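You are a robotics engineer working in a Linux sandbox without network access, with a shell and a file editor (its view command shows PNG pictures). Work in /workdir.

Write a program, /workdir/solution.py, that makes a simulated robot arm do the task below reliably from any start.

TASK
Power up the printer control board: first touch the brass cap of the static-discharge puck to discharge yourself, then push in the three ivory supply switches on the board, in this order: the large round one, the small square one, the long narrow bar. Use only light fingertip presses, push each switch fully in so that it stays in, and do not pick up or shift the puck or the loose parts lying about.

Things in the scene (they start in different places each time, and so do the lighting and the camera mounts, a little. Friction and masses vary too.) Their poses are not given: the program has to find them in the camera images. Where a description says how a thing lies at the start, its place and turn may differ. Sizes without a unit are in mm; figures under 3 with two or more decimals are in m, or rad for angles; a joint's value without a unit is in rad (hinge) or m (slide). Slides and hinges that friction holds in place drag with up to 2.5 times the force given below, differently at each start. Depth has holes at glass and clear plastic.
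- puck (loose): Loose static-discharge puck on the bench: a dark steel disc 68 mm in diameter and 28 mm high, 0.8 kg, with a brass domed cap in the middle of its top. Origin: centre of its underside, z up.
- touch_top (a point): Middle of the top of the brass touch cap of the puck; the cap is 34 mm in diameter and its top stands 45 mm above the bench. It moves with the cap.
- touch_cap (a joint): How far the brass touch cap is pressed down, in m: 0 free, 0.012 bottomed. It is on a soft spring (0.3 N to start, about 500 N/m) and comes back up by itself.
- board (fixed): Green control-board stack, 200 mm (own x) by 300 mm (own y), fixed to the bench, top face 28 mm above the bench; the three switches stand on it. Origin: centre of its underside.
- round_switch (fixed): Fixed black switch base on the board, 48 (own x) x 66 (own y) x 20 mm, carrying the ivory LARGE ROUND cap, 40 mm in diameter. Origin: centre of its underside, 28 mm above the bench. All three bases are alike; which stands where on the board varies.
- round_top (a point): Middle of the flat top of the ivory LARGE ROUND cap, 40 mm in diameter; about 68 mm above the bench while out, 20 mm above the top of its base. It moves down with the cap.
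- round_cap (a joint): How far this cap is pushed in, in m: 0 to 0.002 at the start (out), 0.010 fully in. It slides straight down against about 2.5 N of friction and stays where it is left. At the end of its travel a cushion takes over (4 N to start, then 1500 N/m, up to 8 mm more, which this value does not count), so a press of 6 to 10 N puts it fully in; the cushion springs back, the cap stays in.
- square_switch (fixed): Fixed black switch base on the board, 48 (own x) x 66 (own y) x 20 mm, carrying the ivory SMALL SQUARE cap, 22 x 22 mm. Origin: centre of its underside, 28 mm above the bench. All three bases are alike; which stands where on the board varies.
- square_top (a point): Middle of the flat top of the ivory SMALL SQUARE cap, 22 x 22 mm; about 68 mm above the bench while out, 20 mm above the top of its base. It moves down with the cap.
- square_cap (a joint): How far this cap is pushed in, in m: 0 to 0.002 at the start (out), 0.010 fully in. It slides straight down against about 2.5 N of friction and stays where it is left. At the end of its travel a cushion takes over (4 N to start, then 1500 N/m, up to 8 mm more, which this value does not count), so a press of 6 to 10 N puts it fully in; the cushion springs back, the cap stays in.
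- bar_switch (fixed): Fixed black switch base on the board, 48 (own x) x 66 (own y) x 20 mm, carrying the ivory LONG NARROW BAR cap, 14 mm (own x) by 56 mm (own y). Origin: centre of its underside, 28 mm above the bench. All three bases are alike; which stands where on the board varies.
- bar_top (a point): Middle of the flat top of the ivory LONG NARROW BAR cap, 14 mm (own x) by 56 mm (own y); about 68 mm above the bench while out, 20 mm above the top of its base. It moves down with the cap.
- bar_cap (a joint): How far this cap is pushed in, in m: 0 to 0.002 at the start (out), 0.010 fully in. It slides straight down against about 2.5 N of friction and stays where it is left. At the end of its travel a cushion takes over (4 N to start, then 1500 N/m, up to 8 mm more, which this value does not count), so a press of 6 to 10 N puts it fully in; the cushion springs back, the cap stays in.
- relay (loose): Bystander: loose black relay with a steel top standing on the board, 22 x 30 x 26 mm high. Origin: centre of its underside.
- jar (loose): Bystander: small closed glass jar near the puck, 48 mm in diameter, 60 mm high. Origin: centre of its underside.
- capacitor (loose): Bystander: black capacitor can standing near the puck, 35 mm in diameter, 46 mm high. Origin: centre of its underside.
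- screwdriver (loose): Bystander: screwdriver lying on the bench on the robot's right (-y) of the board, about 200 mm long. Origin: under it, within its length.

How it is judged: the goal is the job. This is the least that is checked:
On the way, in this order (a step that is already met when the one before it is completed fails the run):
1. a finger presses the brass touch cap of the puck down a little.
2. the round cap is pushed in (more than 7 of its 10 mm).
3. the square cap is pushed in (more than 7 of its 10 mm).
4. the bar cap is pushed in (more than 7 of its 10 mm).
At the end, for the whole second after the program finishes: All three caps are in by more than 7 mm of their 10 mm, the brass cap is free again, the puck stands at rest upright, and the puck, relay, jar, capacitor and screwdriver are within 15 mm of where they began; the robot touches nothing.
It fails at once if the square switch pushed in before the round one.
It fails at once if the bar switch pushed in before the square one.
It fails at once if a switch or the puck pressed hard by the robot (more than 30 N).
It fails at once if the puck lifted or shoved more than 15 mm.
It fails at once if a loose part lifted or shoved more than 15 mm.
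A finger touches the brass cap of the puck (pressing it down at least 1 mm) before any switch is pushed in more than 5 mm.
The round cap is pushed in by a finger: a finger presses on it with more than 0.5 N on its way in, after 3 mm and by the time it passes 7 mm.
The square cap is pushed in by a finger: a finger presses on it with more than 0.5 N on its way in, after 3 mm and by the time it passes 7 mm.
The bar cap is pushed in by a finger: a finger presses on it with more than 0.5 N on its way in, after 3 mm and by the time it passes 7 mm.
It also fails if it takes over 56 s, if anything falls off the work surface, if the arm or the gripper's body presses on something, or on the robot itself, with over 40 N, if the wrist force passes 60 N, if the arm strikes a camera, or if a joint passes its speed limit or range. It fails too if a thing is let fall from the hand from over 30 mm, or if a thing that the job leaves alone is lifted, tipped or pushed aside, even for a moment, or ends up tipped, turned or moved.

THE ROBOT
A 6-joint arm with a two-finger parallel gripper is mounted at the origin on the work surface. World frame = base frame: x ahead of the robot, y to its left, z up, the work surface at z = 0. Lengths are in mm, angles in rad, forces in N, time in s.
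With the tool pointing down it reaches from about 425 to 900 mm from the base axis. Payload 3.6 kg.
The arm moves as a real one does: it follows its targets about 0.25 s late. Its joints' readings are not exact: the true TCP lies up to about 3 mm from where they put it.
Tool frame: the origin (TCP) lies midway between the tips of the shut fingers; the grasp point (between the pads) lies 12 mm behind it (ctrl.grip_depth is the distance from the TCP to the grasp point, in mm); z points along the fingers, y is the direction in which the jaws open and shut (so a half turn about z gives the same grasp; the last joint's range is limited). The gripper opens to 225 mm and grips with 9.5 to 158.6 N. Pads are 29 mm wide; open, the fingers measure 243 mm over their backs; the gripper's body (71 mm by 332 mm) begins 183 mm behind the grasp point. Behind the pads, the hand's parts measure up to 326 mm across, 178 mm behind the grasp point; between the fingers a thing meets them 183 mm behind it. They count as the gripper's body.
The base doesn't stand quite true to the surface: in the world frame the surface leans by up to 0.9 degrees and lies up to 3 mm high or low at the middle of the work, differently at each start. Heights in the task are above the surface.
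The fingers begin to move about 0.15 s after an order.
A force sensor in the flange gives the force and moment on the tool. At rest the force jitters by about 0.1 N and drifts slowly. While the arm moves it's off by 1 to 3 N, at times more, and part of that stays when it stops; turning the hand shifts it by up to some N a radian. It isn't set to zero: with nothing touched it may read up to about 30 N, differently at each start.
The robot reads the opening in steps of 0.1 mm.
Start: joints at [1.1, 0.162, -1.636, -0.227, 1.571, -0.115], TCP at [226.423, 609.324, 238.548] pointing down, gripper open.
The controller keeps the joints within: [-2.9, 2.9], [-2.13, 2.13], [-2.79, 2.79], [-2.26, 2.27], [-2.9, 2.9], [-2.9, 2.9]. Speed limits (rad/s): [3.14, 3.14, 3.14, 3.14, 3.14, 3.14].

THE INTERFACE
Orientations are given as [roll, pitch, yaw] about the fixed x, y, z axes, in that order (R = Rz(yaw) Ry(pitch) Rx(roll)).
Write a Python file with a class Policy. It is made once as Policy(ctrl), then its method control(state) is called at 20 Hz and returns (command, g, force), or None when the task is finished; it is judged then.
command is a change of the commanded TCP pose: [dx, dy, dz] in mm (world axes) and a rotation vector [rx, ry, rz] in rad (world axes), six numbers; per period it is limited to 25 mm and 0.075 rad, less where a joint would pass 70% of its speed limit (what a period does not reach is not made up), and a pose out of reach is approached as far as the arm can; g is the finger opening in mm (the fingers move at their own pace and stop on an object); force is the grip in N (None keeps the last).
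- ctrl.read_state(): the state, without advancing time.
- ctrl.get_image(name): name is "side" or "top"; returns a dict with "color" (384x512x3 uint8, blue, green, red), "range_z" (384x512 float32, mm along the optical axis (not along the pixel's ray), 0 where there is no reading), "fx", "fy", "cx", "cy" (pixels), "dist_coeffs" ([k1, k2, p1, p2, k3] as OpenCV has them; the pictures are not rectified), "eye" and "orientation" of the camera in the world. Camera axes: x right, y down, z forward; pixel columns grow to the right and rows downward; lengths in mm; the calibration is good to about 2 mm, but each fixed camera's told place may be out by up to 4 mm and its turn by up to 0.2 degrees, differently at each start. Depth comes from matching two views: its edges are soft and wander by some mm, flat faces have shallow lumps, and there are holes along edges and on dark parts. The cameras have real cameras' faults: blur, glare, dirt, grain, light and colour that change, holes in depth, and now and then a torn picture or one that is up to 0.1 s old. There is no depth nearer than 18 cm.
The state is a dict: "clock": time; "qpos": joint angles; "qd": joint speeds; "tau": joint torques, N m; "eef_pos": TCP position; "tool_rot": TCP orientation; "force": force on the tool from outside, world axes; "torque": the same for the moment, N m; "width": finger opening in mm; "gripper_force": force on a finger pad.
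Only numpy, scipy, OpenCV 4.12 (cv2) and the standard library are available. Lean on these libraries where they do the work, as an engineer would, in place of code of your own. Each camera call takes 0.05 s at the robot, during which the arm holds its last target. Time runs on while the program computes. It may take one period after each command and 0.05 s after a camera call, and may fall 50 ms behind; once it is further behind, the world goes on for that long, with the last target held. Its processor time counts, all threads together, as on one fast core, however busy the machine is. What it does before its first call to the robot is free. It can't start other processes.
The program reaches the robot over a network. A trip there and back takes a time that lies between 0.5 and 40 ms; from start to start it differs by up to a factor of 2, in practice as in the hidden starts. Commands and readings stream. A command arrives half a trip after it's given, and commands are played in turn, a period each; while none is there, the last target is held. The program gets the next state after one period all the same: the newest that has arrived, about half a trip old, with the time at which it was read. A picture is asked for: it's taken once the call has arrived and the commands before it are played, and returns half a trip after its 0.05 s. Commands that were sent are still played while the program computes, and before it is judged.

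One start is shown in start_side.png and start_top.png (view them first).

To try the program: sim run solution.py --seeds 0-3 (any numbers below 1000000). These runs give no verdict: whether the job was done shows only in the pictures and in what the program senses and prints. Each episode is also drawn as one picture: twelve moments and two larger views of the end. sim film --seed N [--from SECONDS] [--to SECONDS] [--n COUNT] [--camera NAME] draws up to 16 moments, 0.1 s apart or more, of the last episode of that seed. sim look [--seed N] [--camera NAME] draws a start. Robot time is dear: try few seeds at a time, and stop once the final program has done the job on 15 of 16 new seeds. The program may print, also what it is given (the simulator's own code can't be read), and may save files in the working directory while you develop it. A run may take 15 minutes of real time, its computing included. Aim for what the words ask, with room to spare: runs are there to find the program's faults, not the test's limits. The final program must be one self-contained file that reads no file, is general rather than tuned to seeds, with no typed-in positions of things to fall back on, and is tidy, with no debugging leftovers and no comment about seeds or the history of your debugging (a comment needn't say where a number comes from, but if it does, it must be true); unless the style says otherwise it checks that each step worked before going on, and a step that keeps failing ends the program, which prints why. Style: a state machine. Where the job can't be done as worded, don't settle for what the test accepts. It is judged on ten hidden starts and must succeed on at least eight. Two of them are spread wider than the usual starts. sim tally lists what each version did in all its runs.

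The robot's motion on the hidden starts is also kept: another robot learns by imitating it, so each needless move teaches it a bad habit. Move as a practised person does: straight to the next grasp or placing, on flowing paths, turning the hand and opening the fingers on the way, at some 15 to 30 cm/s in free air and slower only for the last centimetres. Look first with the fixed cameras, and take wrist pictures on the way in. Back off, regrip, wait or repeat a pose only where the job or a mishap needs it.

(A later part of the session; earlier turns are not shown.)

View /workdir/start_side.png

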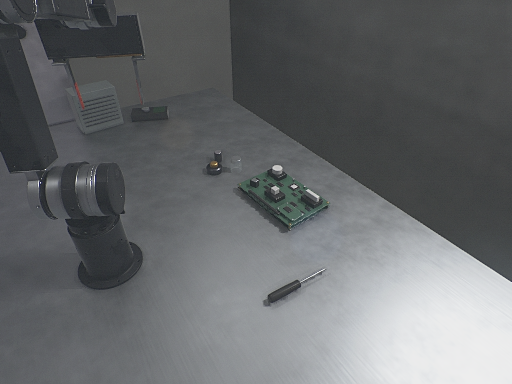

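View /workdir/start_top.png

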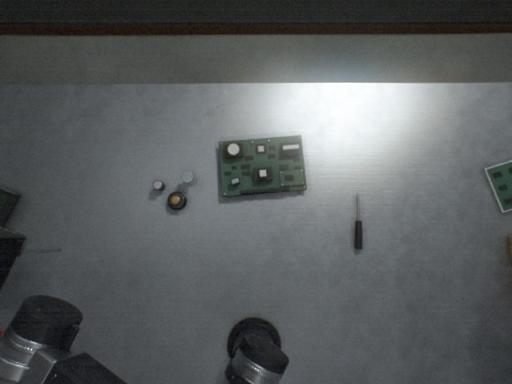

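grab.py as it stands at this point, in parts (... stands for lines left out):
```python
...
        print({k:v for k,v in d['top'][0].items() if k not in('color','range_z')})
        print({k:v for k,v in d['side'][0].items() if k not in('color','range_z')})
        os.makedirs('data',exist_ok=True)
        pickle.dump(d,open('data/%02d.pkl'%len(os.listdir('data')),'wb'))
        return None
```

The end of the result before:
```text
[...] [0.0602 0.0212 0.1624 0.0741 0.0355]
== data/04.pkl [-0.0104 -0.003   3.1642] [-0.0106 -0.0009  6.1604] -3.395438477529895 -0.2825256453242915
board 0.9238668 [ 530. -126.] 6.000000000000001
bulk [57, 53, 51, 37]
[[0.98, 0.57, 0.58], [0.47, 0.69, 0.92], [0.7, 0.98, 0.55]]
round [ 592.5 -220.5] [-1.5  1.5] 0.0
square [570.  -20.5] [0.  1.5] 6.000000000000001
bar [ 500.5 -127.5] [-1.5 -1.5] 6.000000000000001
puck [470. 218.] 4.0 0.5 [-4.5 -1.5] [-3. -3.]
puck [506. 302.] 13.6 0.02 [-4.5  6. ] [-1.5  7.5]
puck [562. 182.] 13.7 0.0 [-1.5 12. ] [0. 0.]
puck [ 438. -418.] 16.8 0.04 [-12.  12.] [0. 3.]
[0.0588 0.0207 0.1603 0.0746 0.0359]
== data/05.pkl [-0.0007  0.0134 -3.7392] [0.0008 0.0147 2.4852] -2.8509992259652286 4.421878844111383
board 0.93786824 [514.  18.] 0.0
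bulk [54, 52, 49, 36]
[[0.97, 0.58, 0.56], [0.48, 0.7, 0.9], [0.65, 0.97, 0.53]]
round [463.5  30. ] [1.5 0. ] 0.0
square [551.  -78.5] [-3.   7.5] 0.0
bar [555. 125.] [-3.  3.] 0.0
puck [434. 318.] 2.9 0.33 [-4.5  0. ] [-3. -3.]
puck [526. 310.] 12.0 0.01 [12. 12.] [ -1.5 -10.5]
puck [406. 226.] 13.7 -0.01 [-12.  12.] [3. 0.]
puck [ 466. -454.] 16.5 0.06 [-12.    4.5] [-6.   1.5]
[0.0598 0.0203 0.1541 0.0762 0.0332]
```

```bash
cd /workdir; python3 - <<'E'
s=open('percep.py').read()
head=s[:s.index('def find_board')]
rest='''def find_board(heights):
    """Mask of the board in the height map."""
    raised = ((heights.height > BOARD_TOP / 2) & (heights.height < SWITCH_TOP + 20)).astype(np.float32)
    raised = cv2.resize(raised, None, fx=0.5, fy=0.5, interpolation=cv2.INTER_AREA)
    cell = 2 * CELL
    half = int(np.hypot(*BOARD_SIZE) / 2 / cell) + 4
    matches = []
    for turn in np.radians(np.arange(-90, 90, 5)):
        inner = box(BOARD_SIZE, turn, half, cell)
        rim = box(np.add(BOARD_SIZE, 48), turn, half, cell) - inner
        kernel = inner / inner.sum() - 0.5 * rim / rim.sum()
        fit = cv2.filter2D(raised, -1, kernel, borderType=cv2.BORDER_CONSTANT) * heights.in_reach[::2, ::2]
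        matches.append((fit.max(), peak(fit), turn))
    fit, (row, col), turn = max(matches)
    if fit < 0.6:
        raise StepFailed("the board is not seen")
    offset = heights.xy - (heights.xy[2 * row, 2 * col] + CELL / 2)
    own = offset @ Rotation.from_euler("z", turn).as_matrix()[:2, :2]
    return np.all(abs(own) < np.divide(BOARD_SIZE, 2), axis=-1)


def match_cap(top, xy, name):
    """Best match near xy of a bright cap on its black base: (correlation, place, turn)."""
    size = CAP_SIZES[name]
    half = int((max(size) / 2 + 12) / FINE_CELL)
    gray = top.close_up(xy, SWITCH_TOP, half + SEARCH).mean(axis=2)
    if name == "round":
        outlines = [(0.0, disc(size[0] / 2, half, FINE_CELL))]
    else:
        turns = np.radians(np.arange(0, 90 if name == "square" else 180, 6))
        outlines = [(turn, box(size, turn, half, FINE_CELL)) for turn in turns]
    matches = []
    for turn, outline in outlines:
        fit = cv2.matchTemplate(gray, cv2.GaussianBlur(outline, (0, 0), 1.7), cv2.TM_CCOEFF_NORMED)
        matches.append((fit.max(), peak(fit), turn))
    fit, place, turn = max(matches)
    return fit, xy + np.subtract(place, SEARCH) * FINE_CELL, turn


def find_switches(top, heights, board):
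    """The three bulkiest things on the board are the switches; the caps' outlines tell which is which."""
    kernel = disc(BASE_WIDTH / 2 + 4, 8, CELL)
    bulk = cv2.filter2D(heights.height, -1, kernel / kernel.sum())
    cells = heights.best_places(bulk, board, 3, BASE_WIDTH + 10)
    if bulk[cells[-1]] < BOARD_TOP + 14:
        raise StepFailed("fewer than three switches are seen on the board")
    matches = [{name: match_cap(top, heights.xy[cell], name) for name in CAP_SIZES} for cell in cells]
    order = max(permutations(matches), key=lambda p: sum(m[name][0] for m, name in zip(p, CAP_SIZES)))
    found = {}
    for match, name in zip(order, CAP_SIZES):
        fit, xy, turn = match[name]
        if fit < 0.6:
            raise StepFailed(f"the {name} cap is not seen")
        found[name] = (xy, turn)
    return found


def find_puck(top, heights, board):
    """Middle of the brass cap: of the things shaped like the puck, the one with the yellowest middle."""
    half = int(PUCK_RADIUS / CELL) + 3
    dome = 0.75 * (BRASS_TOP - PUCK_TOP) * disc(BRASS_RADIUS, half, CELL)
    shape = cv2.GaussianBlur(PUCK_TOP * disc(PUCK_RADIUS, half, CELL) + dome, (0, 0), 1.0)
    window = np.round(disc(PUCK_RADIUS + 8, half, CELL))
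    squares = cv2.matchTemplate(np.pad(heights.height, half), shape, cv2.TM_SQDIFF, mask=window)
    misfit = np.sqrt(np.maximum(squares, 0) / window.sum())

    half = int(PUCK_RADIUS / FINE_CELL)
    middle = disc(BRASS_RADIUS, half, FINE_CELL)
    ring = disc(PUCK_RADIUS - 2, half, FINE_CELL) - middle
    matches = []
    for cell in heights.best_places(-misfit, heights.in_reach & ~board, 4, PUCK_RADIUS):
        color = top.close_up(heights.xy[cell], BRASS_TOP - 5, half + SEARCH)
        yellow = (color[..., 2] - color[..., 0]) / color.mean()
        contrast = cv2.matchTemplate(yellow, middle / middle.sum() - ring / ring.sum(), cv2.TM_CCORR)
        if contrast.max() > 0.04 and misfit[cell] < 12:
            xy = heights.xy[cell] + np.subtract(peak(contrast), SEARCH) * FINE_CELL
            matches.append((contrast.max() / misfit[cell], xy))
    if not matches:
        raise StepFailed("the puck is not seen")
    return max(matches, key=lambda match: match[0])[1]


def survey(ctrl):
    """The four caps, in the order in which they are to be pressed."""
    top_shots = [ctrl.get_image("top") for _ in range(3)]
    top, side = View(top_shots), View([ctrl.get_image("side")])
    heights = HeightMap(top, side)
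    board = find_board(heights)

    def above_bench(xy, height):
        return np.append(xy, (top.bench(xy) + side.bench(xy)) / 2 + height)

    switches = find_switches(top, heights, board)
    # The fingertips end up with their width across the bar, and turn evenly towards that on the way.
    yaw = (switches["bar"][1] + np.pi / 2) % np.pi - np.pi / 2
    puck = find_puck(top, heights, board)
    targets = [Target("brass", above_bench(puck, BRASS_TOP), (np.arctan2(puck[1], puck[0]) + yaw) / 2)]
    return targets + [Target(name, above_bench(xy, SWITCH_TOP), yaw) for name, (xy, _) in switches.items()]


# -------------------------------------------------------------------- motion

PERIOD = 0.05
PEAK_SPEED = 310.0
PROBE_SPEED = 20.0
HOVER = 14.0


class Path:
    """Smooth move of [x, y, z, yaw] that lifts off, arches over and comes straight down."""

    def __init__(self, start, end, ceiling, end_speed):
        lift = 0.25 if start[2] < ceiling else 0.0
        across = max(0.7, 1.875 * np.linalg.norm((end - start)[:2]) / PEAK_SPEED)
        self.duration = lift + across + 0.15
        self.span = (lift, lift + across)
        self.level = BPoly.from_derivatives(self.span, [[p[[0, 1, 3]], np.zeros(3), np.zeros(3)] for p in (start, end)])
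        times, heights = [0, self.duration], [[start[2], 0, 0], [end[2], -end_speed, 0]]
        if lift:
            times[1:1] = [0.6]
            heights[1:1] = [[ceiling, 0, 0]]
        self.height = BPoly.from_derivatives(times, heights)

    def at(self, time):
        x, y, yaw = self.level(np.clip(time, *self.span))
        return np.array([x, y, self.height(min(time, self.duration)), yaw])


class Policy:
    def __init__(self, ctrl):
        self.ctrl = ctrl
        self.step = self.look
        self.pose = None

    def control(self, state):
        if self.pose is None:
            self.pose = np.append(state["eef_pos"], state["tool_rot"][2])
        pose = self.step(state)
        if pose is None:
            return None
        d, self.pose = pose - self.pose, pose
        return [d[0], d[1], d[2], 0, 0, d[3]], 0.0, 20.0

    def look(self, state):
        self.targets = survey(self.ctrl)
        print(self.targets)
        return self.next(state)

    def next(self, state):
        if self.targets:
            t = self.target = self.targets.pop(0)
            self.path = Path(self.pose, np.append(t.top + [0, 0, HOVER], t.turn), 105, PROBE_SPEED)
        else:
            self.target = None
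            self.path = Path(self.pose, self.pose + [0, 0, 60, 0], 0, 0)
        self.time = 0
        self.step = self.travel
        return self.travel(state)

    def travel(self, state):
        self.time += PERIOD
        if self.time >= self.path.duration:
            self.step = self.press if self.target else (lambda s: None)
            self.zero = None; self.hold=0
        return self.path.at(self.time)

    def press(self, state):
        z, f = state["eef_pos"][2], state["force"][2]
        if self.zero is None:
            if z < self.target.top[2] + 9:
                self.zero = f
            return self.pose - [0, 0, PROBE_SPEED * PERIOD, 0]
        f -= self.zero
        goal, k = (3.0, 0.5) if self.target.name == "brass" else (10, 1.5)
        dz = np.clip(z - (goal - f) / k - self.pose[2], -PROBE_SPEED * PERIOD, 1)
        self.hold += f > goal * 0.85
        if self.hold > 6 or z < self.target.top[2] - 22:
            return self.next(state)
        return self.pose + [0, 0, dz, 0]
'''
head=head.replace('''def mean_under(image, kernel):
    return cv2.filter2D(image, -1, kernel / kernel.sum(), borderType=cv2.BORDER_REPLICATE)


''','').replace("caps are matched\n","caps are matched\nSEARCH = 10      # how many of those cells a cap may lie from where the height map puts it\n")
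open('solution.py','w').write(head+rest)
E
cat > tail.txt <<'E'

import pickle, os
_P = Policy
class _C:
    def __init__(s,c): s.c=c; s.d={'top':[],'side':[]}
    def get_image(s,n):
        i=s.c.get_image(n); s.d[n].append(i); return i
    def __getattr__(s,a): return getattr(s.c,a)
class Policy(_P):
    def __init__(s,c):
        super().__init__(_C(c)); s.log=[]
    def control(s,st):
        r=super().control(st)
        t=getattr(s,'target',None)
        s.log.append((st,s.pose.copy(),getattr(s.step,'__name__',''),(t.name,t.top.copy()) if t else None))
        if r is None:
            d=s.ctrl.d; d['log']=s.log; d['end']=[s.ctrl.c.get_image('side') for _ in range(1)]
            n='data/%02d.pkl'%len(os.listdir('data')); pickle.dump(d,open(n,'wb')); print(n)
        return r
E
cat > pl.py <<'E'
import pickle,sys,numpy as np
d=pickle.load(open('data/%s.pkl'%sys.argv[1],'rb'));f0=d['log'][0][0]['force']
for st,p,n,t in d['log']:
    e=st['eef_pos'];top=t[1] if t else np.zeros(3)
    if len(sys.argv)>2 and (t is None or np.linalg.norm(e-top)>35): continue
    print('%.2f %-7s %-6s cmd %6.1f  e %6.1f %6.1f %6.1f  F %5.2f %5.2f %5.2f w %.0f'%(st['clock'],n,t[0] if t else '',p[2]-top[2],*(e-top),*(st['force']-f0),st['width']))
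E
cat solution.py tail.txt > dev.py; sim run dev.py --seeds 0; python3 pl.py 06; ls pics
```

```text
seed 0: ran (20.32 s, 0.21 s of it while the program computed)
  peaks (forces smoothed over 0.04 s; joint_speed as a share of its limit): {'wrist_N': 11.39, 'joint_speed': 0.18}
  printed:
    [Target(name='brass', top=array([496.5       , 271.5       ,  51.99395987]), turn=np.float64(0.09312260462929384)), Target(name='round', top=array([487.       ,  -2.       ,  72.3026761]), turn=np.float64(-0.3141592653589793)), Target(name='square', top=array([ 547.        , -126.        ,   70.94687552]), turn=np.float64(-0.3141592653589793)), Target(name='bar', top=array([601.5       ,  47.5       ,  72.55191496]), turn=np.float64(-0.3141592653589793))]
    data/06.pkl
seed 0 drawn, picture: /workdir/pics/film_7_0.png
1 run
0.00 travel  brass  cmd  186.0  e -270.2  337.6  186.0  F  0.00  0.00  0.00 w 225
0.47 travel  brass  cmd  186.0  e -270.2  337.5  186.0  F -0.22 -0.10  0.30 w 225
0.52 travel  brass  cmd  185.8  e -270.2  337.5  186.0  F  0.23 -0.29  0.10 w 225
0.57 travel  brass  cmd  185.5  e -270.2  337.6  186.1  F -0.10 -0.52  0.08 w 225
0.62 travel  brass  cmd  185.1  e -270.2  337.5  186.0  F -0.08 -0.29  0.46 w 222
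0.67 travel  brass  cmd  184.4  e -270.3  337.6  186.0  F -0.36  0.08  0.32 w 217
0.72 travel  brass  cmd  183.5  e -270.2  337.6  186.0  F -0.21  0.00  0.30 w 210
0.77 travel  brass  cmd  182.4  e -270.2  337.5  186.0  F -1.90  0.39  0.33 w 204
0.82 travel  brass  cmd  181.0  e -269.8  337.1  185.7  F -1.17  1.56  2.79 w 197
0.87 travel  brass  cmd  179.4  e -269.1  335.6  184.5  F -1.11  0.11 -0.82 w 190
0.92 travel  brass  cmd  177.4  e -267.8  333.9  183.6  F -0.96  0.75 -0.89 w 183
0.97 travel  brass  cmd  175.2  e -265.9  331.9  183.0  F -1.54  0.80 -0.54 w 177
1.02 travel  brass  cmd  172.6  e -263.6  329.2  182.2  F -0.51  1.17  0.18 w 170
1.07 travel  brass  cmd  169.8  e -260.8  326.0  181.2  F -1.14  1.88  0.62 w 163
1.12 travel  brass  cmd  166.7  e -257.5  322.1  179.9  F -1.75  1.94  0.06 w 157
1.17 travel  brass  cmd  163.4  e -253.7  317.5  178.3  F -0.80  1.33  0.05 w 150
1.22 travel  brass  cmd  159.7  e -249.4  312.3  176.4  F  0.56  1.52 -0.46 w 143
1.27 travel  brass  cmd  155.8  e -244.6  306.4  174.2  F -1.14  1.46  0.50 w 136
1.32 travel  brass  cmd  151.7  e -239.2  299.9  171.6  F -1.85  1.58 -0.62 w 129
1.37 travel  brass  cmd  147.3  e -233.4  292.8  168.8  F -0.82  3.37 -0.60 w 123
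1.42 travel  brass  cmd  142.7  e -227.0  285.0  165.7  F -1.01  1.22 -0.79 w 116
1.47 travel  brass  cmd  138.0  e -220.1  276.6  162.3  F -0.15  1.04  0.22 w 109
1.52 travel  brass  cmd  133.0  e -212.8  267.6  158.7  F  0.45  1.94  0.52 w 102
1.57 travel  brass  cmd  128.0  e -205.1  258.2  154.8  F -0.84  0.91  0.30 w 96
1.62 travel  brass  cmd  122.8  e -196.9  248.2  150.7  F  0.39  1.24  1.48 w 89
1.67 travel  brass  cmd  117.5  e -188.5  237.8  146.4  F  1.17  0.09  0.48 w 82
1.72 travel  brass  cmd  112.2  e -179.7  227.0  141.8  F  1.98  2.14 -0.18 w 76
1.77 travel  brass  cmd  106.8  e -170.6  215.8  137.1  F  0.91  1.83 -0.87 w 69
1.82 travel  brass  cmd  101.4  e -161.4  204.5  132.2  F  1.43  0.37 -0.89 w 62
1.87 travel  brass  cmd   96.0  e -152.0  192.9  127.2  F  2.23 -0.11 -0.15 w 55
1.92 travel  brass  cmd   90.6  e -142.6  181.1  122.0  F  3.44 -0.43  0.80 w 48
1.97 travel  brass  cmd   85.3  e -133.1  169.3  116.8  F  3.55 -1.63 -0.13 w 42
2.02 travel  brass  cmd   80.1  e -123.6  157.5  111.5  F  2.32 -1.05  0.44 w 35
2.07 travel  brass  cmd   74.9  e -114.2  145.7  106.4  F  2.84 -2.10 -1.82 w 28
2.12 travel  brass  cmd   70.0  e -104.8  134.1  102.1  F  1.69 -1.92  0.39 w 22
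2.17 travel  brass  cmd   65.1  e  -95.4  123.0   98.3  F  1.86 -1.62  0.51 w 15
2.22 travel  brass  cmd   60.4  e  -86.1  112.1   94.2  F  1.56 -3.26  0.92 w 8
2.27 travel  brass  cmd   55.9  e  -77.4  101.3   89.4  F  3.07 -1.71  1.34 w 3
2.32 travel  brass  cmd   51.7  e  -69.1   90.8   84.4  F  3.16 -1.43  1.65 w 1
2.37 travel  brass  cmd   47.6  e  -61.2   80.8   79.5  F  3.07 -3.05 -0.88 w 0
2.42 travel  brass  cmd   43.8  e  -53.7   71.2   74.6  F  4.50 -2.84 -0.00 w 0
2.47 travel  brass  cmd   40.2  e  -46.6   62.2   69.9  F  4.31 -2.84  0.03 w 0
2.52 travel  brass  cmd   36.8  e  -40.0   53.8   65.3  F  3.65 -3.84 -0.31 w 0
2.57 travel  brass  cmd   33.7  e  -33.9   45.9   60.9  F  4.86 -3.93  0.44 w 0
2.62 travel  brass  cmd   30.9  e  -28.2   38.8   56.8  F  4.46 -3.67 -0.30 w 0
2.67 travel  brass  cmd   28.3  e  -23.2   32.3   52.7  F  4.34 -3.53 -0.08 w 0
2.72 travel  brass  cmd   26.0  e  -18.7   26.4   48.5  F  4.74 -2.13 -1.24 w 0
2.77 travel  brass  cmd   23.9  e  -14.9   21.2   44.3  F  5.53 -2.42 -1.43 w 0
2.82 travel  brass  cmd   22.0  e  -11.6   16.7   40.3  F  4.95 -3.94  0.01 w 0
2.87 travel  brass  cmd   20.4  e   -8.9   12.9   36.6  F  4.49 -5.13 -0.10 w 0
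2.92 travel  brass  cmd   18.9  e   -6.6    9.7   33.2  F  5.52 -3.74 -0.70 w 0
2.97 travel  brass  cmd   17.6  e   -4.8    7.2   30.3  F  4.88 -3.64  0.13 w 0
3.02 travel  brass  cmd   16.4  e   -3.4    5.2   27.7  F  4.09 -5.56  0.06 w 0
3.07 travel  brass  cmd   15.3  e   -2.3    3.7   25.3  F  5.34 -3.94 -0.32 w 0
3.12 travel  brass  cmd   14.3  e   -1.5    2.6   23.3  F  4.85 -4.18 -0.79 w 0
3.17 press   brass  cmd   14.0  e   -1.0    1.9   21.5  F  4.27 -4.08 -0.94 w 0
3.22 press   brass  cmd   13.0  e   -0.6    1.4   19.9  F  4.23 -4.39  0.57 w 0
3.27 press   brass  cmd   12.0  e   -0.4    1.0   18.5  F  4.44 -3.78  0.65 w 0
3.32 press   brass  cmd   11.0  e   -0.2    0.8   17.3  F  4.08 -4.35 -0.12 w 0
3.37 press   brass  cmd   10.0  e   -0.1    0.6   16.2  F  3.61 -4.89  0.10 w 0
3.42 press   brass  cmd    9.0  e   -0.0    0.6   15.3  F  3.54 -3.88  0.04 w 0
3.47 press   brass  cmd    8.0  e    0.0    0.5   14.3  F  3.14 -3.05  0.42 w 0
3.52 press   brass  cmd    7.0  e    0.1    0.5   13.3  F  3.63 -3.14 -0.07 w 0
3.57 press   brass  cmd    6.0  e    0.1    0.4   12.3  F  3.68 -4.03  0.12 w 0
3.62 press   brass  cmd    5.0  e    0.1    0.4   11.3  F  3.75 -4.26 -0.89 w 0
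3.67 press   brass  cmd    4.0  e    0.1    0.3   10.3  F  3.94 -3.91 -0.29 w 0
3.72 press   brass  cmd    3.0  e    0.1    0.3    9.3  F  3.98 -3.76 -0.53 w 0
3.77 press   brass  cmd    2.0  e    0.1    0.3    8.3  F  4.13 -4.05  0.01 w 0
3.82 press   brass  cmd    1.6  e    0.1    0.3    7.3  F  4.99 -4.14  0.16 w 0
3.87 press   brass  cmd    0.6  e    0.1    0.3    6.3  F  3.97 -4.09 -0.07 w 0
3.92 press   brass  cmd   -0.4  e    0.1    0.3    5.3  F  4.13 -3.48 -0.52 w 0
3.97 press   brass  cmd   -1.4  e    0.1    0.3    4.4  F  3.56 -3.73 -0.25 w 0
4.02 press   brass  cmd   -1.8  e    0.1    0.3    3.5  F  3.44 -2.73  0.35 w 0
4.07 press   brass  cmd   -1.6  e    0.1    0.3    2.7  F  3.86 -3.14  0.88 w 0
4.12 press   brass  cmd   -2.6  e    0.2    0.3    1.8  F  4.59 -4.20  0.07 w 0
4.17 press   brass  cmd   -3.6  e    0.1    0.3    0.9  F  3.95 -3.67 -0.21 w 0
4.22 press   brass  cmd   -4.6  e    0.1    0.3    0.2  F  4.86 -3.51  0.33 w 0
4.27 press   brass  cmd   -5.6  e    0.1    0.3   -0.4  F  4.86 -4.08  0.07 w 0
4.32 press   brass  cmd   -6.6  e    0.2    0.3   -1.0  F  4.35 -3.45 -0.42 w 0
4.37 press   brass  cmd   -7.6  e    0.2    0.3   -1.8  F  3.57 -3.93 -0.85 w 0
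4.42 press   brass  cmd   -8.6  e    0.2    0.3   -2.6  F  3.67 -3.37 -0.33 w 0
4.47 press   brass  cmd   -8.8  e    0.2    0.3   -3.5  F  4.22 -3.66  0.33 w 0
4.52 press   brass  cmd   -7.9  e    0.2    0.3   -4.4  F  3.70 -4.03  1.23 w 0
4.57 press   brass  cmd   -8.7  e    0.2    0.3   -5.3  F  3.98 -3.78  1.34 w 0
4.62 press   brass  cmd   -9.2  e    0.2    0.3   -6.1  F  2.92 -3.87  1.48 w 0
4.67 press   brass  cmd   -9.8  e    0.2    0.3   -6.6  F  3.02 -3.94  1.42 w 0
4.72 press   brass  cmd   -8.8  e    0.2    0.3   -7.0  F  3.04 -3.47  2.64 w 0
4.77 press   brass  cmd   -8.8  e    0.2    0.4   -7.4  F  2.72 -3.94  2.33 w 0
4.82 press   brass  cmd   -9.5  e    0.2    0.3   -7.8  F  3.01 -3.55  2.20 w 0
4.87 press   brass  cmd   -8.9  e    0.2    0.3   -8.1  F  2.95 -3.75  2.60 w 0
4.92 press   brass  cmd   -8.4  e    0.2    0.3   -8.2  F  3.24 -3.26  2.88 w 0
4.97 press   brass  cmd   -9.0  e    0.2    0.3   -8.3  F  2.98 -3.41  2.66 w 0
5.02 press   brass  cmd   -9.4  e    0.2    0.3   -8.3  F  2.77 -3.51  2.45 w 0
5.07 press   brass  cmd   -9.5  e    0.2    0.3   -8.4  F  2.86 -3.57  2.41 w 0
5.12 press   brass  cmd   -9.0  e    0.2    0.3   -8.3  F  2.81 -3.55  2.69 w 0
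5.17 press   brass  cmd   -9.0  e    0.2    0.3   -8.3  F  2.68 -4.01  2.68 w 0
5.22 travel  round  cmd  -29.0  e    9.7  273.8  -28.7  F  2.88 -3.70  2.91 w 0
5.27 travel  round  cmd  -27.1  e    9.7  273.8  -28.6  F  3.06 -3.71  2.82 w 0
5.32 travel  round  cmd  -22.9  e    9.7  273.8  -28.7  F  2.69 -3.70  2.75 w 0
5.37 travel  round  cmd  -16.3  e    9.7  273.8  -28.7  F  3.25 -3.60  2.78 w 0
5.42 travel  round  cmd   -7.8  e    9.7  273.8  -28.6  F  2.89 -3.53  2.56 w 0
5.47 travel  round  cmd    1.7  e    9.7  273.8  -28.7  F  5.13 -2.21  3.27 w 0
5.52 travel  round  cmd   11.2  e    7.9  273.1  -28.6  F  5.22 -4.60  0.98 w 0
5.57 travel  round  cmd   19.7  e    5.8  272.3  -26.7  F  3.94 -4.57 -1.84 w 0
5.62 travel  round  cmd   26.3  e    5.1  272.0  -22.2  F  2.97 -3.62 -2.06 w 0
5.67 travel  round  cmd   30.5  e    5.1  272.0  -16.0  F  5.06 -2.44 -0.60 w 0
5.72 travel  round  cmd   32.4  e    5.4  271.8   -8.7  F  5.09 -4.33 -0.09 w 0
5.77 travel  round  cmd   32.7  e    5.8  271.2   -1.2  F  4.42 -3.56  0.39 w 0
5.82 travel  round  cmd   32.7  e    6.1  270.0    5.8  F  4.29 -3.20  1.34 w 0
5.87 travel  round  cmd   32.7  e    6.2  268.0   11.9  F  4.86 -3.36  1.96 w 0
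5.92 travel  round  cmd   32.6  e    6.2  264.9   16.7  F  4.77 -3.52  1.13 w 0
5.97 travel  round  cmd   32.5  e    6.3  260.7   20.6  F  4.14 -2.71  1.36 w 0
6.02 travel  round  cmd   32.4  e    7.4  255.8   24.5  F  2.38 -2.07 -0.87 w 0
6.07 travel  round  cmd   32.2  e   10.1  250.0   29.1  F  5.67 -1.00  2.72 w 0
6.12 travel  round  cmd   32.0  e   11.8  242.5   32.3  F  5.28 -1.83  2.46 w 0
6.17 travel  round  cmd   31.6  e   11.9  233.2   33.6  F  4.22 -3.08  1.87 w 0
6.22 travel  round  cmd   31.2  e   11.6  222.6   34.1  F  3.99 -4.94  0.80 w 0
6.27 travel  round  cmd   30.8  e   11.3  210.9   34.3  F  2.76 -3.75  0.20 w 0
6.32 travel  round  cmd   30.3  e   10.8  198.3   34.2  F  3.02 -4.27  1.44 w 0
6.37 travel  round  cmd   29.7  e   10.1  184.8   34.0  F  3.98 -4.12 -0.18 w 0
6.42 travel  round  cmd   29.0  e    9.4  170.7   33.5  F  2.13 -3.41 -0.88 w 0
6.47 travel  round  cmd   28.3  e    8.5  156.1   32.9  F  3.02 -5.07  0.09 w 0
6.52 travel  round  cmd   27.5  e    7.5  141.3   32.2  F  2.83 -5.98 -0.96 w 0
6.57 travel  round  cmd   26.7  e    6.4  126.5   31.4  F  3.03 -6.51 -0.47 w 0
6.62 travel  round  cmd   25.9  e    5.4  111.9   30.5  F  3.50 -4.60 -0.25 w 0
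6.67 travel  round  cmd   25.0  e    4.9   97.7   29.9  F  5.73 -5.98 -0.30 w 0
6.72 travel  round  cmd   24.1  e    4.4   84.0   29.2  F  4.86 -7.09  0.99 w 0
6.77 travel  round  cmd   23.1  e    3.9   71.2   28.5  F  4.39 -7.47 -0.89 w 0
6.82 travel  round  cmd   22.1  e    3.3   59.2   27.7  F  4.73 -7.42 -0.52 w 0
6.87 travel  round  cmd   21.1  e    2.8   48.2   26.9  F  3.95 -6.30  1.39 w 0
6.92 travel  round  cmd   20.1  e    2.2   38.4   26.0  F  2.86 -6.90  0.72 w 0
6.97 travel  round  cmd   19.1  e    1.8   29.9   25.1  F  4.05 -7.33  0.03 w 0
7.02 travel  round  cmd   18.1  e    1.3   22.6   24.2  F  4.18 -7.71 -0.21 w 0
7.07 travel  round  cmd   17.1  e    1.1   16.6   23.5  F  3.70 -7.19  0.02 w 0
7.12 travel  round  cmd   16.1  e    1.1   11.8   23.0  F  4.10 -6.43  0.51 w 0
7.17 travel  round  cmd   15.1  e    1.1    8.2   22.6  F  4.66 -6.13  1.13 w 0
7.22 travel  round  cmd   14.1  e    1.2    5.6   22.3  F  4.10 -6.01 -0.42 w 0
7.27 press   round  cmd   14.0  e    1.4    3.8   22.0  F  4.19 -5.79  0.60 w 0
7.32 press   round  cmd   13.0  e    1.4    2.5   21.1  F  4.58 -6.89  0.45 w 0
7.37 press   round  cmd   12.0  e    1.2    1.8   19.9  F  4.34 -6.11  0.20 w 0
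7.42 press   round  cmd   11.0  e    0.9    1.3   18.5  F  3.67 -6.47 -0.21 w 0
7.47 press   round  cmd   10.0  e    0.7    1.0   17.3  F  4.75 -6.39 -0.37 w 0
7.52 press   round  cmd    9.0  e    0.6    0.8   16.1  F  5.00 -5.74  0.20 w 0
7.57 press   round  cmd    8.0  e    0.5    0.6   15.0  F  4.76 -5.58  0.12 w 0
7.62 press   round  cmd    7.0  e    0.4    0.5   13.8  F  4.83 -5.69 -0.13 w 0
7.67 press   round  cmd    6.0  e    0.3    0.5   12.6  F  4.53 -5.48 -0.57 w 0
7.72 press   round  cmd    5.0  e    0.2    0.4   11.5  F  4.86 -5.55 -0.34 w 0
7.77 press   round  cmd    4.0  e    0.2    0.4   10.5  F  4.77 -5.55 -0.10 w 0
7.82 press   round  cmd    3.0  e    0.2    0.3    9.4  F  4.67 -5.93  0.08 w 0
7.87 press   round  cmd    2.0  e    0.2    0.3    8.4  F  4.82 -6.01  0.66 w 0
7.92 press   round  cmd    1.0  e    0.2    0.3    7.3  F  4.68 -4.93  0.30 w 0
7.97 press   round  cmd    0.0  e    0.1    0.3    6.3  F  4.05 -6.41  0.20 w 0
8.02 press   round  cmd   -1.0  e    0.1    0.3    5.3  F  4.26 -6.38  0.51 w 0
8.07 press   round  cmd   -2.0  e    0.1    0.3    4.3  F  4.31 -5.67  0.36 w 0
8.12 press   round  cmd   -3.0  e    0.1    0.3    3.3  F  4.27 -5.77  0.37 w 0
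8.17 press   round  cmd   -4.0  e    0.1    0.3    2.3  F  3.91 -6.09  0.28 w 0
8.22 press   round  cmd   -5.0  e    0.1    0.3    1.3  F  3.70 -6.02  0.66 w 0
8.27 press   round  cmd   -6.0  e    0.1    0.3    0.3  F  3.93 -6.02  0.36 w 0
8.32 press   round  cmd   -7.0  e    0.1    0.3   -0.7  F  3.94 -6.13  0.85 w 0
8.37 press   round  cmd   -8.0  e    0.1    0.3   -1.7  F  4.12 -7.03  0.18 w 0
8.42 press   round  cmd   -9.0  e    0.1    0.3   -2.7  F  3.68 -6.14  0.51 w 0
8.47 press   round  cmd   -8.0  e    0.3    0.3   -3.6  F  2.05 -5.71  4.85 w 0
8.52 press   round  cmd   -8.8  e    0.3    0.3   -4.6  F  1.68 -4.95  4.37 w 0
8.57 press   round  cmd   -9.8  e    0.2    0.3   -5.5  F  2.40 -4.75  4.12 w 0
8.62 press   round  cmd  -10.8  e    0.2    0.3   -6.3  F  2.14 -5.89  3.89 w 0
8.67 press   round  cmd  -11.2  e    0.2    0.3   -6.8  F  1.73 -5.26  4.00 w 0
8.72 press   round  cmd  -11.3  e    0.2    0.3   -7.4  F  2.25 -5.05  4.82 w 0
8.77 press   round  cmd  -12.3  e    0.2    0.3   -8.1  F  2.76 -4.72  3.97 w 0
8.82 press   round  cmd  -13.3  e    0.2    0.3   -8.8  F  1.98 -4.10  3.67 w 0
8.87 press   round  cmd  -13.7  e    0.2    0.3   -9.4  F  2.17 -4.28  4.16 w 0
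8.92 press   round  cmd  -13.9  e    0.2    0.3  -10.0  F  2.04 -4.51  4.76 w 0
8.97 press   round  cmd  -14.5  e    0.2    0.3  -10.7  F  1.69 -5.23  4.86 w 0
9.02 press   round  cmd  -15.4  e    0.2    0.3  -11.3  F  1.78 -4.73  4.53 w 0
9.07 press   round  cmd  -16.0  e    0.2    0.3  -11.9  F  1.58 -5.12  4.54 w 0
9.12 press   round  cmd  -15.9  e    0.2    0.3  -12.5  F  1.33 -4.69  5.47 w 0
9.17 press   round  cmd  -15.9  e    0.2    0.3  -13.1  F  1.38 -3.76  6.41 w 0
9.22 press   round  cmd  -15.9  e    0.2    0.3  -13.6  F  0.57 -4.11  7.33 w 0
9.27 press   round  cmd  -15.5  e    0.3    0.3  -14.1  F  0.79 -3.24  8.62 w 0
< truncated lines 186-195 >
...cmd  -15.9  e    0.3    0.3  -15.3  F -0.80 -3.27  9.81 w 0
9.82 press   round  cmd  -16.1  e    0.3    0.3  -15.3  F -0.38 -3.25  9.55 w 0
9.87 travel  square cmd  -14.5  e  -59.7  124.3  -14.0  F -0.54 -3.39  9.42 w 0
9.92 travel  square cmd  -13.0  e  -59.7  124.3  -14.0  F -0.53 -3.29  9.76 w 0
9.97 travel  square cmd   -9.7  e  -59.7  124.3  -14.0  F -0.72 -3.50  9.47 w 0
10.02 travel  square cmd   -4.5  e  -59.7  124.3  -14.0  F -0.82 -3.45  9.98 w 0
10.07 travel  square cmd    2.2  e  -59.7  124.3  -14.0  F -0.54 -3.60  9.95 w 0
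10.12 travel  square cmd    9.7  e  -59.8  124.3  -14.0  F  0.74 -3.54 10.36 w 0
10.17 travel  square cmd   17.1  e  -60.4  124.4  -13.6  F 12.00 -5.53  6.16 w 0
10.22 travel  square cmd   23.8  e  -61.3  124.5  -11.8  F  9.22 -7.35  4.01 w 0
10.27 travel  square cmd   29.0  e  -62.7  124.7   -9.1  F  3.91 -5.31 -1.59 w 0
10.32 travel  square cmd   32.3  e  -64.0  124.6   -5.5  F  2.86 -6.04 -2.22 w 0
10.37 travel  square cmd   33.8  e  -63.8  123.6   -0.4  F  3.06 -5.29 -1.46 w 0
10.42 travel  square cmd   34.1  e  -62.5  121.5    5.3  F  3.18 -4.09  0.73 w 0
10.47 travel  square cmd   34.0  e  -60.5  118.0   10.7  F  4.31 -3.02  0.72 w 0
10.52 travel  square cmd   33.6  e  -57.6  112.7   15.4  F  3.16 -4.22  0.76 w 0
10.57 travel  square cmd   32.7  e  -54.0  105.7   19.6  F  3.83 -4.78 -1.26 w 0
10.62 travel  square cmd   31.2  e  -48.8   96.8   24.0  F  3.33 -5.04  1.95 w 0
10.67 travel  square cmd   29.2  e  -43.1   86.6   26.9  F  4.90 -5.33  3.47 w 0
10.72 travel  square cmd   26.8  e  -37.4   75.4   28.4  F  3.95 -6.12  3.52 w 0
10.77 travel  square cmd   24.3  e  -31.6   63.8   29.0  F  3.29 -6.62  1.32 w 0
10.82 travel  square cmd   21.8  e  -25.9   52.2   28.9  F  4.34 -8.63  1.44 w 0
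10.87 travel  square cmd   19.4  e  -21.2   41.4   27.8  F  4.02 -8.65  1.10 w 0
10.92 travel  square cmd   17.5  e  -17.7   32.0   25.7  F  6.47 -8.46  0.36 w 0
10.97 travel  square cmd   15.9  e  -15.1   24.1   23.2  F  4.93 -7.52 -1.55 w 0
11.02 travel  square cmd   14.7  e  -11.8   17.5   21.5  F  5.12 -8.62 -0.28 w 0
11.07 press   square cmd   14.0  e   -8.6   12.3   20.4  F  5.16 -7.64 -0.82 w 0
11.12 press   square cmd   13.0  e   -6.1    8.5   19.2  F  3.89 -8.28 -0.50 w 0
11.17 press   square cmd   12.0  e   -4.4    5.9   18.0  F  3.71 -6.83 -0.88 w 0
11.22 press   square cmd   11.0  e   -3.1    4.1   16.9  F  3.49 -6.23 -1.55 w 0
11.27 press   square cmd   10.0  e   -2.2    2.9   15.8  F  3.45 -6.42  0.12 w 0
11.32 press   square cmd    9.0  e   -1.4    2.1   15.0  F  3.70 -6.79 -0.59 w 0
11.37 press   square cmd    8.0  e   -0.5    1.4   14.4  F  3.40 -6.40  0.00 w 0
11.42 press   square cmd    7.0  e    0.4    0.8   14.0  F  4.09 -6.78 -0.70 w 0
11.47 press   square cmd    6.0  e    1.2    0.3   13.6  F  3.83 -6.20 -1.02 w 0
11.52 press   square cmd    5.0  e    2.2   -0.1   13.2  F  4.14 -6.05 -0.29 w 0
11.57 press   square cmd    4.0  e    3.0   -0.6   12.9  F  4.18 -5.58 -0.28 w 0
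11.62 press   square cmd    3.0  e    3.8   -0.9   12.5  F  4.47 -6.27  1.47 w 0
11.67 press   square cmd    2.0  e    3.6   -0.9   11.3  F  4.37 -6.71  0.78 w 0
11.72 press   square cmd    1.0  e    2.9   -0.7    9.7  F  4.95 -6.50  0.26 w 0
11.77 press   square cmd    0.0  e    2.3   -0.4    8.1  F  4.02 -6.54 -0.10 w 0
11.82 press   square cmd   -0.1  e    1.8   -0.3    6.7  F  4.28 -6.25 -0.31 w 0
11.87 press   square cmd   -1.1  e    1.4   -0.1    5.3  F  3.61 -6.24 -0.50 w 0
11.92 press   square cmd   -2.1  e    1.1   -0.1    4.1  F  5.56 -5.99  0.21 w 0
11.97 press   square cmd   -3.1  e    0.8    0.0    3.0  F  4.69 -5.99 -0.57 w 0
12.02 press   square cmd   -4.1  e    0.6    0.1    2.0  F  4.27 -7.06 -0.67 w 0
12.07 press   square cmd   -5.1  e    0.5    0.1    1.1  F  4.86 -6.56 -0.27 w 0
12.12 press   square cmd   -6.1  e    0.5    0.2    0.2  F  4.82 -6.06  0.38 w 0
12.17 press   square cmd   -7.1  e    0.4    0.2   -0.8  F  4.21 -6.24 -0.55 w 0
12.22 press   square cmd   -8.1  e    0.3    0.2   -1.8  F  3.99 -5.98  0.12 w 0
12.27 press   square cmd   -9.1  e    0.3    0.2   -2.8  F  3.27 -5.76 -0.12 w 0
12.32 press   square cmd   -8.1  e    0.4    0.2   -3.7  F  2.58 -4.24  4.64 w 0
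12.37 press   square cmd   -7.4  e    0.4    0.2   -4.6  F  1.49 -4.01  5.74 w 0
12.42 press   square cmd   -8.4  e    0.3    0.2   -5.6  F  1.10 -4.21  4.55 w 0
12.47 press   square cmd   -9.4  e    0.3    0.2   -6.2  F  2.61 -4.07  4.70 w 0
12.52 press   square cmd  -10.1  e    0.3    0.2   -6.6  F  3.37 -4.34  4.66 w 0
12.57 press   square cmd  -10.0  e    0.3    0.2   -6.8  F  2.98 -3.90  5.11 w 0
12.62 press   square cmd  -10.2  e    0.3    0.2   -7.2  F  2.76 -4.19  5.54 w 0
12.67 press   square cmd  -11.1  e    0.3    0.2   -7.7  F  2.42 -4.53  4.79 w 0
12.72 press   square cmd  -11.7  e    0.3    0.2   -8.2  F  2.76 -4.13  4.60 w 0
12.77 press   square cmd  -11.6  e    0.3    0.2   -8.6  F  2.85 -3.82  5.36 w 0
12.82 press   square cmd  -12.3  e    0.3    0.2   -9.0  F  2.88 -3.87  4.93 w 0
12.87 press   square cmd  -12.6  e    0.3    0.2   -9.5  F  2.75 -4.37  5.30 w 0
12.92 press   square cmd  -13.1  e    0.3    0.2   -9.9  F  2.57 -4.67  5.14 w 0
12.97 press   square cmd  -13.1  e    0.3    0.3  -10.4  F  2.96 -4.82  5.79 w 0
13.02 press   square cmd  -13.9  e    0.3    0.2  -10.8  F  3.45 -4.62  5.18 w 0
13.07 press   square cmd  -14.2  e    0.3    0.3  -11.2  F  3.55 -3.91  5.46 w 0
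13.12 press   square cmd  -14.5  e    0.3    0.3  -11.6  F  2.81 -3.80  5.51 w 0
13.17 press   square cmd  -14.8  e    0.3    0.2  -12.0  F  2.43 -3.64  5.65 w 0
13.22 press   square cmd  -15.3  e    0.3    0.3  -12.4  F  2.66 -4.04  5.51 w 0
13.27 press   square cmd  -15.7  e    0.3    0.2  -12.8  F  1.90 -3.94  5.51 w 0
13.32 press   square cmd  -15.4  e    0.3    0.3  -13.1  F  1.74 -4.33  6.44 w 0
13.37 press   square cmd  -15.3  e    0.3    0.3  -13.5  F  0.95 -3.43  7.11 w 0
13.42 press   square cmd  -15.4  e    0.3    0.2  -13.8  F  0.56 -2.74  7.49 w 0
13.47 press   square cmd  -15.6  e    0.4    0.3  -14.1  F  0.12 -2.48  7.62 w 0
13.52 press   square cmd  -15.3  e    0.4    0.2  -14.2  F  0.11 -2.18  8.37 w 0
13.57 press   square cmd  -15.5  e    0.4    0.2  -14.4  F -0.27 -2.38  8.24 w 0
13.62 press   square cmd  -15.5  e    0.4    0.2  -14.5  F  0.26 -2.49  8.32 w 0
13.67 press   square cmd  -15.6  e    0.3    0.2  -14.6  F  0.36 -2.61  8.34 w 0
13.72 press   square cmd  -15.6  e    0.4    0.2  -14.6  F  0.05 -2.68  8.36 w 0
13.77 press   square cmd  -15.5  e    0.4    0.2  -14.6  F  0.24 -2.58  8.61 w 0
13.82 press   square cmd  -15.6  e    0.4    0.2  -14.6  F  0.52 -2.75  8.53 w 0
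13.87 press   square cmd  -15.4  e    0.4    0.3  -14.7  F  0.05 -2.54  8.86 w 0
13.92 press   square cmd  -15.5  e    0.4    0.2  -14.7  F -0.09 -2.41  8.70 w 0
13.97 press   square cmd  -15.5  e    0.3    0.2  -14.7  F -0.08 -2.56  8.79 w 0
14.02 press   square cmd  -15.4  e    0.4    0.2  -14.7  F  0.15 -2.41  8.93 w 0
14.07 travel  bar    cmd  -16.7  e  -54.1 -173.3  -16.3  F  0.06 -2.35  8.71 w 0
14.12 travel  bar    cmd  -15.2  e  -54.1 -173.3  -16.3  F  0.28 -2.75  8.90 w 0
14.17 travel  bar    cmd  -11.9  e  -54.1 -173.3  -16.3  F  0.03 -2.18  8.85 w 0
14.22 travel  bar    cmd   -6.6  e  -54.1 -173.3  -16.3  F -0.03 -2.51  8.87 w 0
14.27 travel  bar    cmd    0.2  e  -54.1 -173.3  -16.3  F -0.32 -2.65  8.96 w 0
14.32 travel  bar    cmd    7.7  e  -54.1 -173.3  -16.3  F -0.07 -2.27  8.93 w 0
14.37 travel  bar    cmd   15.3  e  -54.8 -173.0  -16.2  F 11.09 -7.43  6.65 w 0
14.42 travel  bar    cmd   22.1  e  -55.9 -172.7  -14.6  F  9.32 -7.90  4.00 w 0
14.47 travel  bar    cmd   27.3  e  -57.2 -172.1  -12.0  F  4.76 -6.13 -0.48 w 0
14.52 travel  bar    cmd   30.7  e  -58.5 -171.7   -8.2  F  3.56 -5.25 -2.01 w 0
14.57 travel  bar    cmd   32.2  e  -58.6 -171.6   -2.8  F  3.99 -6.73 -0.58 w 0
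14.62 travel  bar    cmd   32.4  e  -58.1 -171.3    3.1  F  3.50 -8.48 -0.09 w 0
14.67 travel  bar    cmd   32.4  e  -57.1 -169.5    8.7  F  3.75 -7.66  1.39 w 0
14.72 travel  bar    cmd   32.3  e  -55.7 -166.1   13.5  F  3.36 -8.89  1.12 w 0
14.77 travel  bar    cmd   32.0  e  -53.8 -160.8   17.5  F  3.62 -7.55  1.96 w 0
14.82 travel  bar    cmd   31.6  e  -51.0 -153.7   21.1  F  2.83 -8.22  0.80 w 0
14.87 travel  bar    cmd   30.8  e  -47.5 -144.9   23.9  F  3.17 -8.82  0.05 w 0
14.92 travel  bar    cmd   29.9  e  -43.7 -134.8   26.0  F  4.06 -8.82 -1.61 w 0
14.97 travel  bar    cmd   28.8  e  -39.5 -123.5   28.5  F  1.81 -7.67  1.64 w 0
15.02 travel  bar    cmd   27.5  e  -34.8 -111.2   30.4  F  3.54 -8.42  0.11 w 0
15.07 travel  bar    cmd   26.0  e  -30.2  -98.3   31.2  F  3.84 -5.99  1.94 w 0
15.12 travel  bar    cmd   24.5  e  -25.9  -85.1   31.1  F  4.14 -5.21  0.77 w 0
15.17 travel  bar    cmd   23.0  e  -21.8  -71.9   30.6  F  3.24 -4.25  0.96 w 0
15.22 travel  bar    cmd   21.4  e  -18.1  -59.3   29.6  F  5.10 -5.01 -0.59 w 0
15.27 travel  bar    cmd   19.9  e  -15.0  -47.5   28.3  F  4.71 -4.65  0.09 w 0
15.32 travel  bar    cmd   18.5  e  -12.6  -37.0   26.7  F  3.96 -4.24 -0.14 w 0
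15.37 travel  bar    cmd   17.3  e  -10.9  -27.9   24.8  F  4.87 -5.23 -0.39 w 0
15.42 travel  bar    cmd   16.1  e   -9.1  -20.3   23.0  F  3.63 -4.75  0.43 w 0
15.47 travel  bar    cmd   15.0  e   -6.9  -14.4   21.9  F  4.13 -4.32 -0.41 w 0
15.52 press   bar    cmd   14.0  e   -4.9  -10.0   20.9  F  3.80 -5.47  0.19 w 0
15.57 press   bar    cmd   13.0  e   -3.4   -6.8   19.7  F  5.57 -5.57  0.11 w 0
15.62 press   bar    cmd   12.0  e   -2.4   -4.5   18.6  F  6.34 -5.48  0.88 w 0
15.67 press   bar    cmd   11.0  e   -1.7   -3.0   17.5  F  5.28 -5.45 -1.15 w 0
15.72 press   bar    cmd   10.0  e   -0.9   -2.0   16.6  F  5.12 -5.20  0.29 w 0
15.77 press   bar    cmd    9.0  e   -0.0   -1.3   16.0  F  4.40 -5.89 -0.29 w 0
15.82 press   bar    cmd    8.0  e    0.9   -0.8   15.5  F  3.86 -6.00 -0.17 w 0
15.87 press   bar    cmd    7.0  e    1.8   -0.6   15.0  F  3.83 -5.35 -0.00 w 0
15.92 press   bar    cmd    6.0  e    2.7   -0.4   14.7  F  4.16 -5.34 -0.38 w 0
15.97 press   bar    cmd    5.0  e    3.6   -0.2   14.3  F  4.73 -5.36 -0.09 w 0
16.02 press   bar    cmd    4.0  e    3.9   -0.2   13.5  F  4.53 -6.08  1.03 w 0
16.07 press   bar    cmd    3.0  e    3.4   -0.0   12.0  F  4.71 -6.26  0.25 w 0
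16.12 press   bar    cmd    2.0  e    2.7    0.0   10.4  F  4.17 -5.96  0.26 w 0
16.17 press   bar    cmd    1.0  e    2.1    0.1    8.9  F  4.37 -6.24 -0.27 w 0
16.22 press   bar    cmd    1.3  e    1.6    0.2    7.5  F  4.13 -6.17  0.45 w 0
16.27 press   bar    cmd    0.3  e    1.3    0.2    6.2  F  4.28 -6.57  0.65 w 0
16.32 press   bar    cmd   -0.7  e    1.0    0.2    5.0  F  3.65 -6.01  0.25 w 0
16.37 press   bar    cmd   -1.7  e    0.7    0.3    4.0  F  3.47 -6.75  0.25 w 0
16.42 press   bar    cmd   -2.7  e    0.6    0.2    3.1  F  3.81 -6.63 -0.12 w 0
16.47 press   bar    cmd   -3.7  e    0.5    0.2    2.3  F  4.46 -6.25  0.24 w 0
16.52 press   bar    cmd   -4.7  e    0.4    0.3    1.4  F  4.57 -5.76  0.25 w 0
16.57 press   bar    cmd   -5.7  e    0.4    0.3    0.5  F  4.67 -5.57  0.13 w 0
16.62 press   bar    cmd   -6.7  e    0.3    0.3   -0.4  F  4.07 -6.15  0.07 w 0
16.67 press   bar    cmd   -7.7  e    0.3    0.3   -1.4  F  4.01 -5.57  0.16 w 0
16.72 press   bar    cmd   -8.7  e    0.2    0.3   -2.4  F  3.80 -5.18 -0.29 w 0
16.77 press   bar    cmd   -7.7  e    0.3    0.3   -3.2  F  1.82 -5.67  3.36 w 0
16.82 press   bar    cmd   -8.7  e    0.3    0.3   -4.2  F  2.91 -5.49  3.02 w 0
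16.87 press   bar    cmd   -9.4  e    0.3    0.3   -5.2  F  3.40 -5.60  3.38 w 0
16.92 press   bar    cmd  -10.3  e    0.3    0.3   -5.9  F  3.74 -5.91  3.14 w 0
16.97 press   bar    cmd  -10.9  e    0.3    0.3   -6.5  F  2.76 -6.27  3.11 w 0
17.02 press   bar    cmd  -11.1  e    0.3    0.3   -7.1  F  3.16 -5.63  3.70 w 0
17.07 press   bar    cmd  -11.6  e    0.3    0.3   -7.7  F  3.39 -5.41  3.85 w 0
17.12 press   bar    cmd  -12.1  e    0.3    0.3   -8.4  F  3.51 -4.86  4.12 w 0
17.17 press   bar    cmd  -13.1  e    0.3    0.3   -9.0  F  3.25 -5.03  3.63 w 0
17.22 press   bar    cmd  -14.0  e    0.3    0.3   -9.6  F  3.42 -4.93  3.08 w 0
17.27 press   bar    cmd  -14.6  e    0.2    0.3  -10.1  F  3.54 -5.21  3.01 w 0
17.32 press   bar    cmd  -15.0  e    0.3    0.3  -10.7  F  3.41 -5.11  3.23 w 0
17.37 press   bar    cmd  -15.8  e    0.2    0.3  -11.4  F  3.72 -5.30  3.06 w 0
17.42 press   bar    cmd  -16.2  e    0.2    0.3  -12.0  F  3.28 -5.17  3.47 w 0
17.47 press   bar    cmd  -15.9  e    0.3    0.3  -12.7  F  2.55 -5.80  4.81 w 0
17.52 press   bar    cmd  -16.4  e    0.3    0.3  -13.3  F  1.92 -4.94  5.12 w 0
17.57 press   bar    cmd  -17.0  e    0.3    0.3  -13.8  F  1.38 -4.01  4.95 w 0
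17.62 press   bar    cmd  -16.6  e    0.3    0.3  -14.3  F  0.93 -4.17  6.17 w 0
17.67 press   bar    cmd  -16.3  e    0.3    0.3  -14.7  F -0.02 -4.36  7.31 w 0
17.72 press   bar    cmd  -16.3  e    0.3    0.3  -15.0  F -0.37 -2.88  7.74 w 0
17.77 press   bar    cmd  -16.3  e    0.3    0.3  -15.3  F -0.49 -3.35  8.16 w 0
17.82 press   bar    cmd  -16.0  e    0.4    0.3  -15.4  F -0.59 -3.22  8.86 w 0
17.87 press   bar    cmd  -16.0  e    0.3    0.4  -15.5  F -0.42 -3.24  8.88 w 0
17.92 press   bar    cmd  -16.1  e    0.3    0.3  -15.5  F -0.47 -3.00  8.81 w 0
17.97 press   bar    cmd  -16.1  e    0.4    0.3  -15.5  F -0.54 -3.25  8.74 w 0
18.02 press   bar    cmd  -16.2  e    0.3    0.3  -15.5  F -0.72 -3.00  8.65 w 0
18.07 press   bar    cmd  -15.9  e    0.4    0.3  -15.5  F -0.41 -2.78  9.17 w 0
18.12 travel         cmd   56.8  e  601.9   47.8   57.1  F -0.17 -2.90  8.95 w 0
18.17 travel         cmd   57.5  e  601.9   47.8   57.1  F -0.26 -2.76  8.94 w 0
18.22 travel         cmd   59.2  e  601.9   47.8   57.1  F -0.22 -3.11  8.93 w 0
18.27 travel         cmd   62.0  e  601.9   47.8   57.1  F -0.37 -2.84  8.70 w 0
18.32 travel         cmd   66.0  e  601.9   47.8   57.1  F -0.30 -3.37  8.94 w 0
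18.37 travel         cmd   71.1  e  601.9   47.8   57.1  F -0.50 -3.19  8.90 w 0
18.42 travel         cmd   77.0  e  601.9   47.8   57.1  F  0.20 -3.10  9.41 w 0
18.47 travel         cmd   83.4  e  601.2   47.9   57.1  F 14.34 -4.11  8.40 w 0
18.52 travel         cmd   90.0  e  600.2   47.9   58.2  F 10.67 -5.89  6.01 w 0
18.57 travel         cmd   96.4  e  599.1   47.9   60.3  F  7.92 -5.56  3.17 w 0
18.62 travel         cmd  102.3  e  597.5   48.0   63.0  F  2.46 -5.17 -3.15 w 0
18.67 travel         cmd  107.4  e  596.9   48.0   67.5  F  3.35 -6.26 -2.86 w 0
18.72 travel         cmd  111.4  e  597.2   48.0   73.1  F  3.74 -6.17 -0.47 w 0
18.77 travel         cmd  114.2  e  597.7   48.0   79.0  F  4.66 -6.06  0.24 w 0
18.82 travel         cmd  115.9  e  597.9   48.0   84.7  F  3.86 -4.71  0.04 w 0
18.87 travel         cmd  116.6  e  598.1   48.0   90.1  F  4.37 -5.81  0.14 w 0
18.92 <lambda>        cmd  116.7  e  598.2   47.9   95.0  F  4.76 -5.83  0.28 w 0
18.97 <lambda>        cmd  116.7  e  598.5   47.9   99.7  F  3.77 -5.78 -0.18 w 0
film_7_0.png
```

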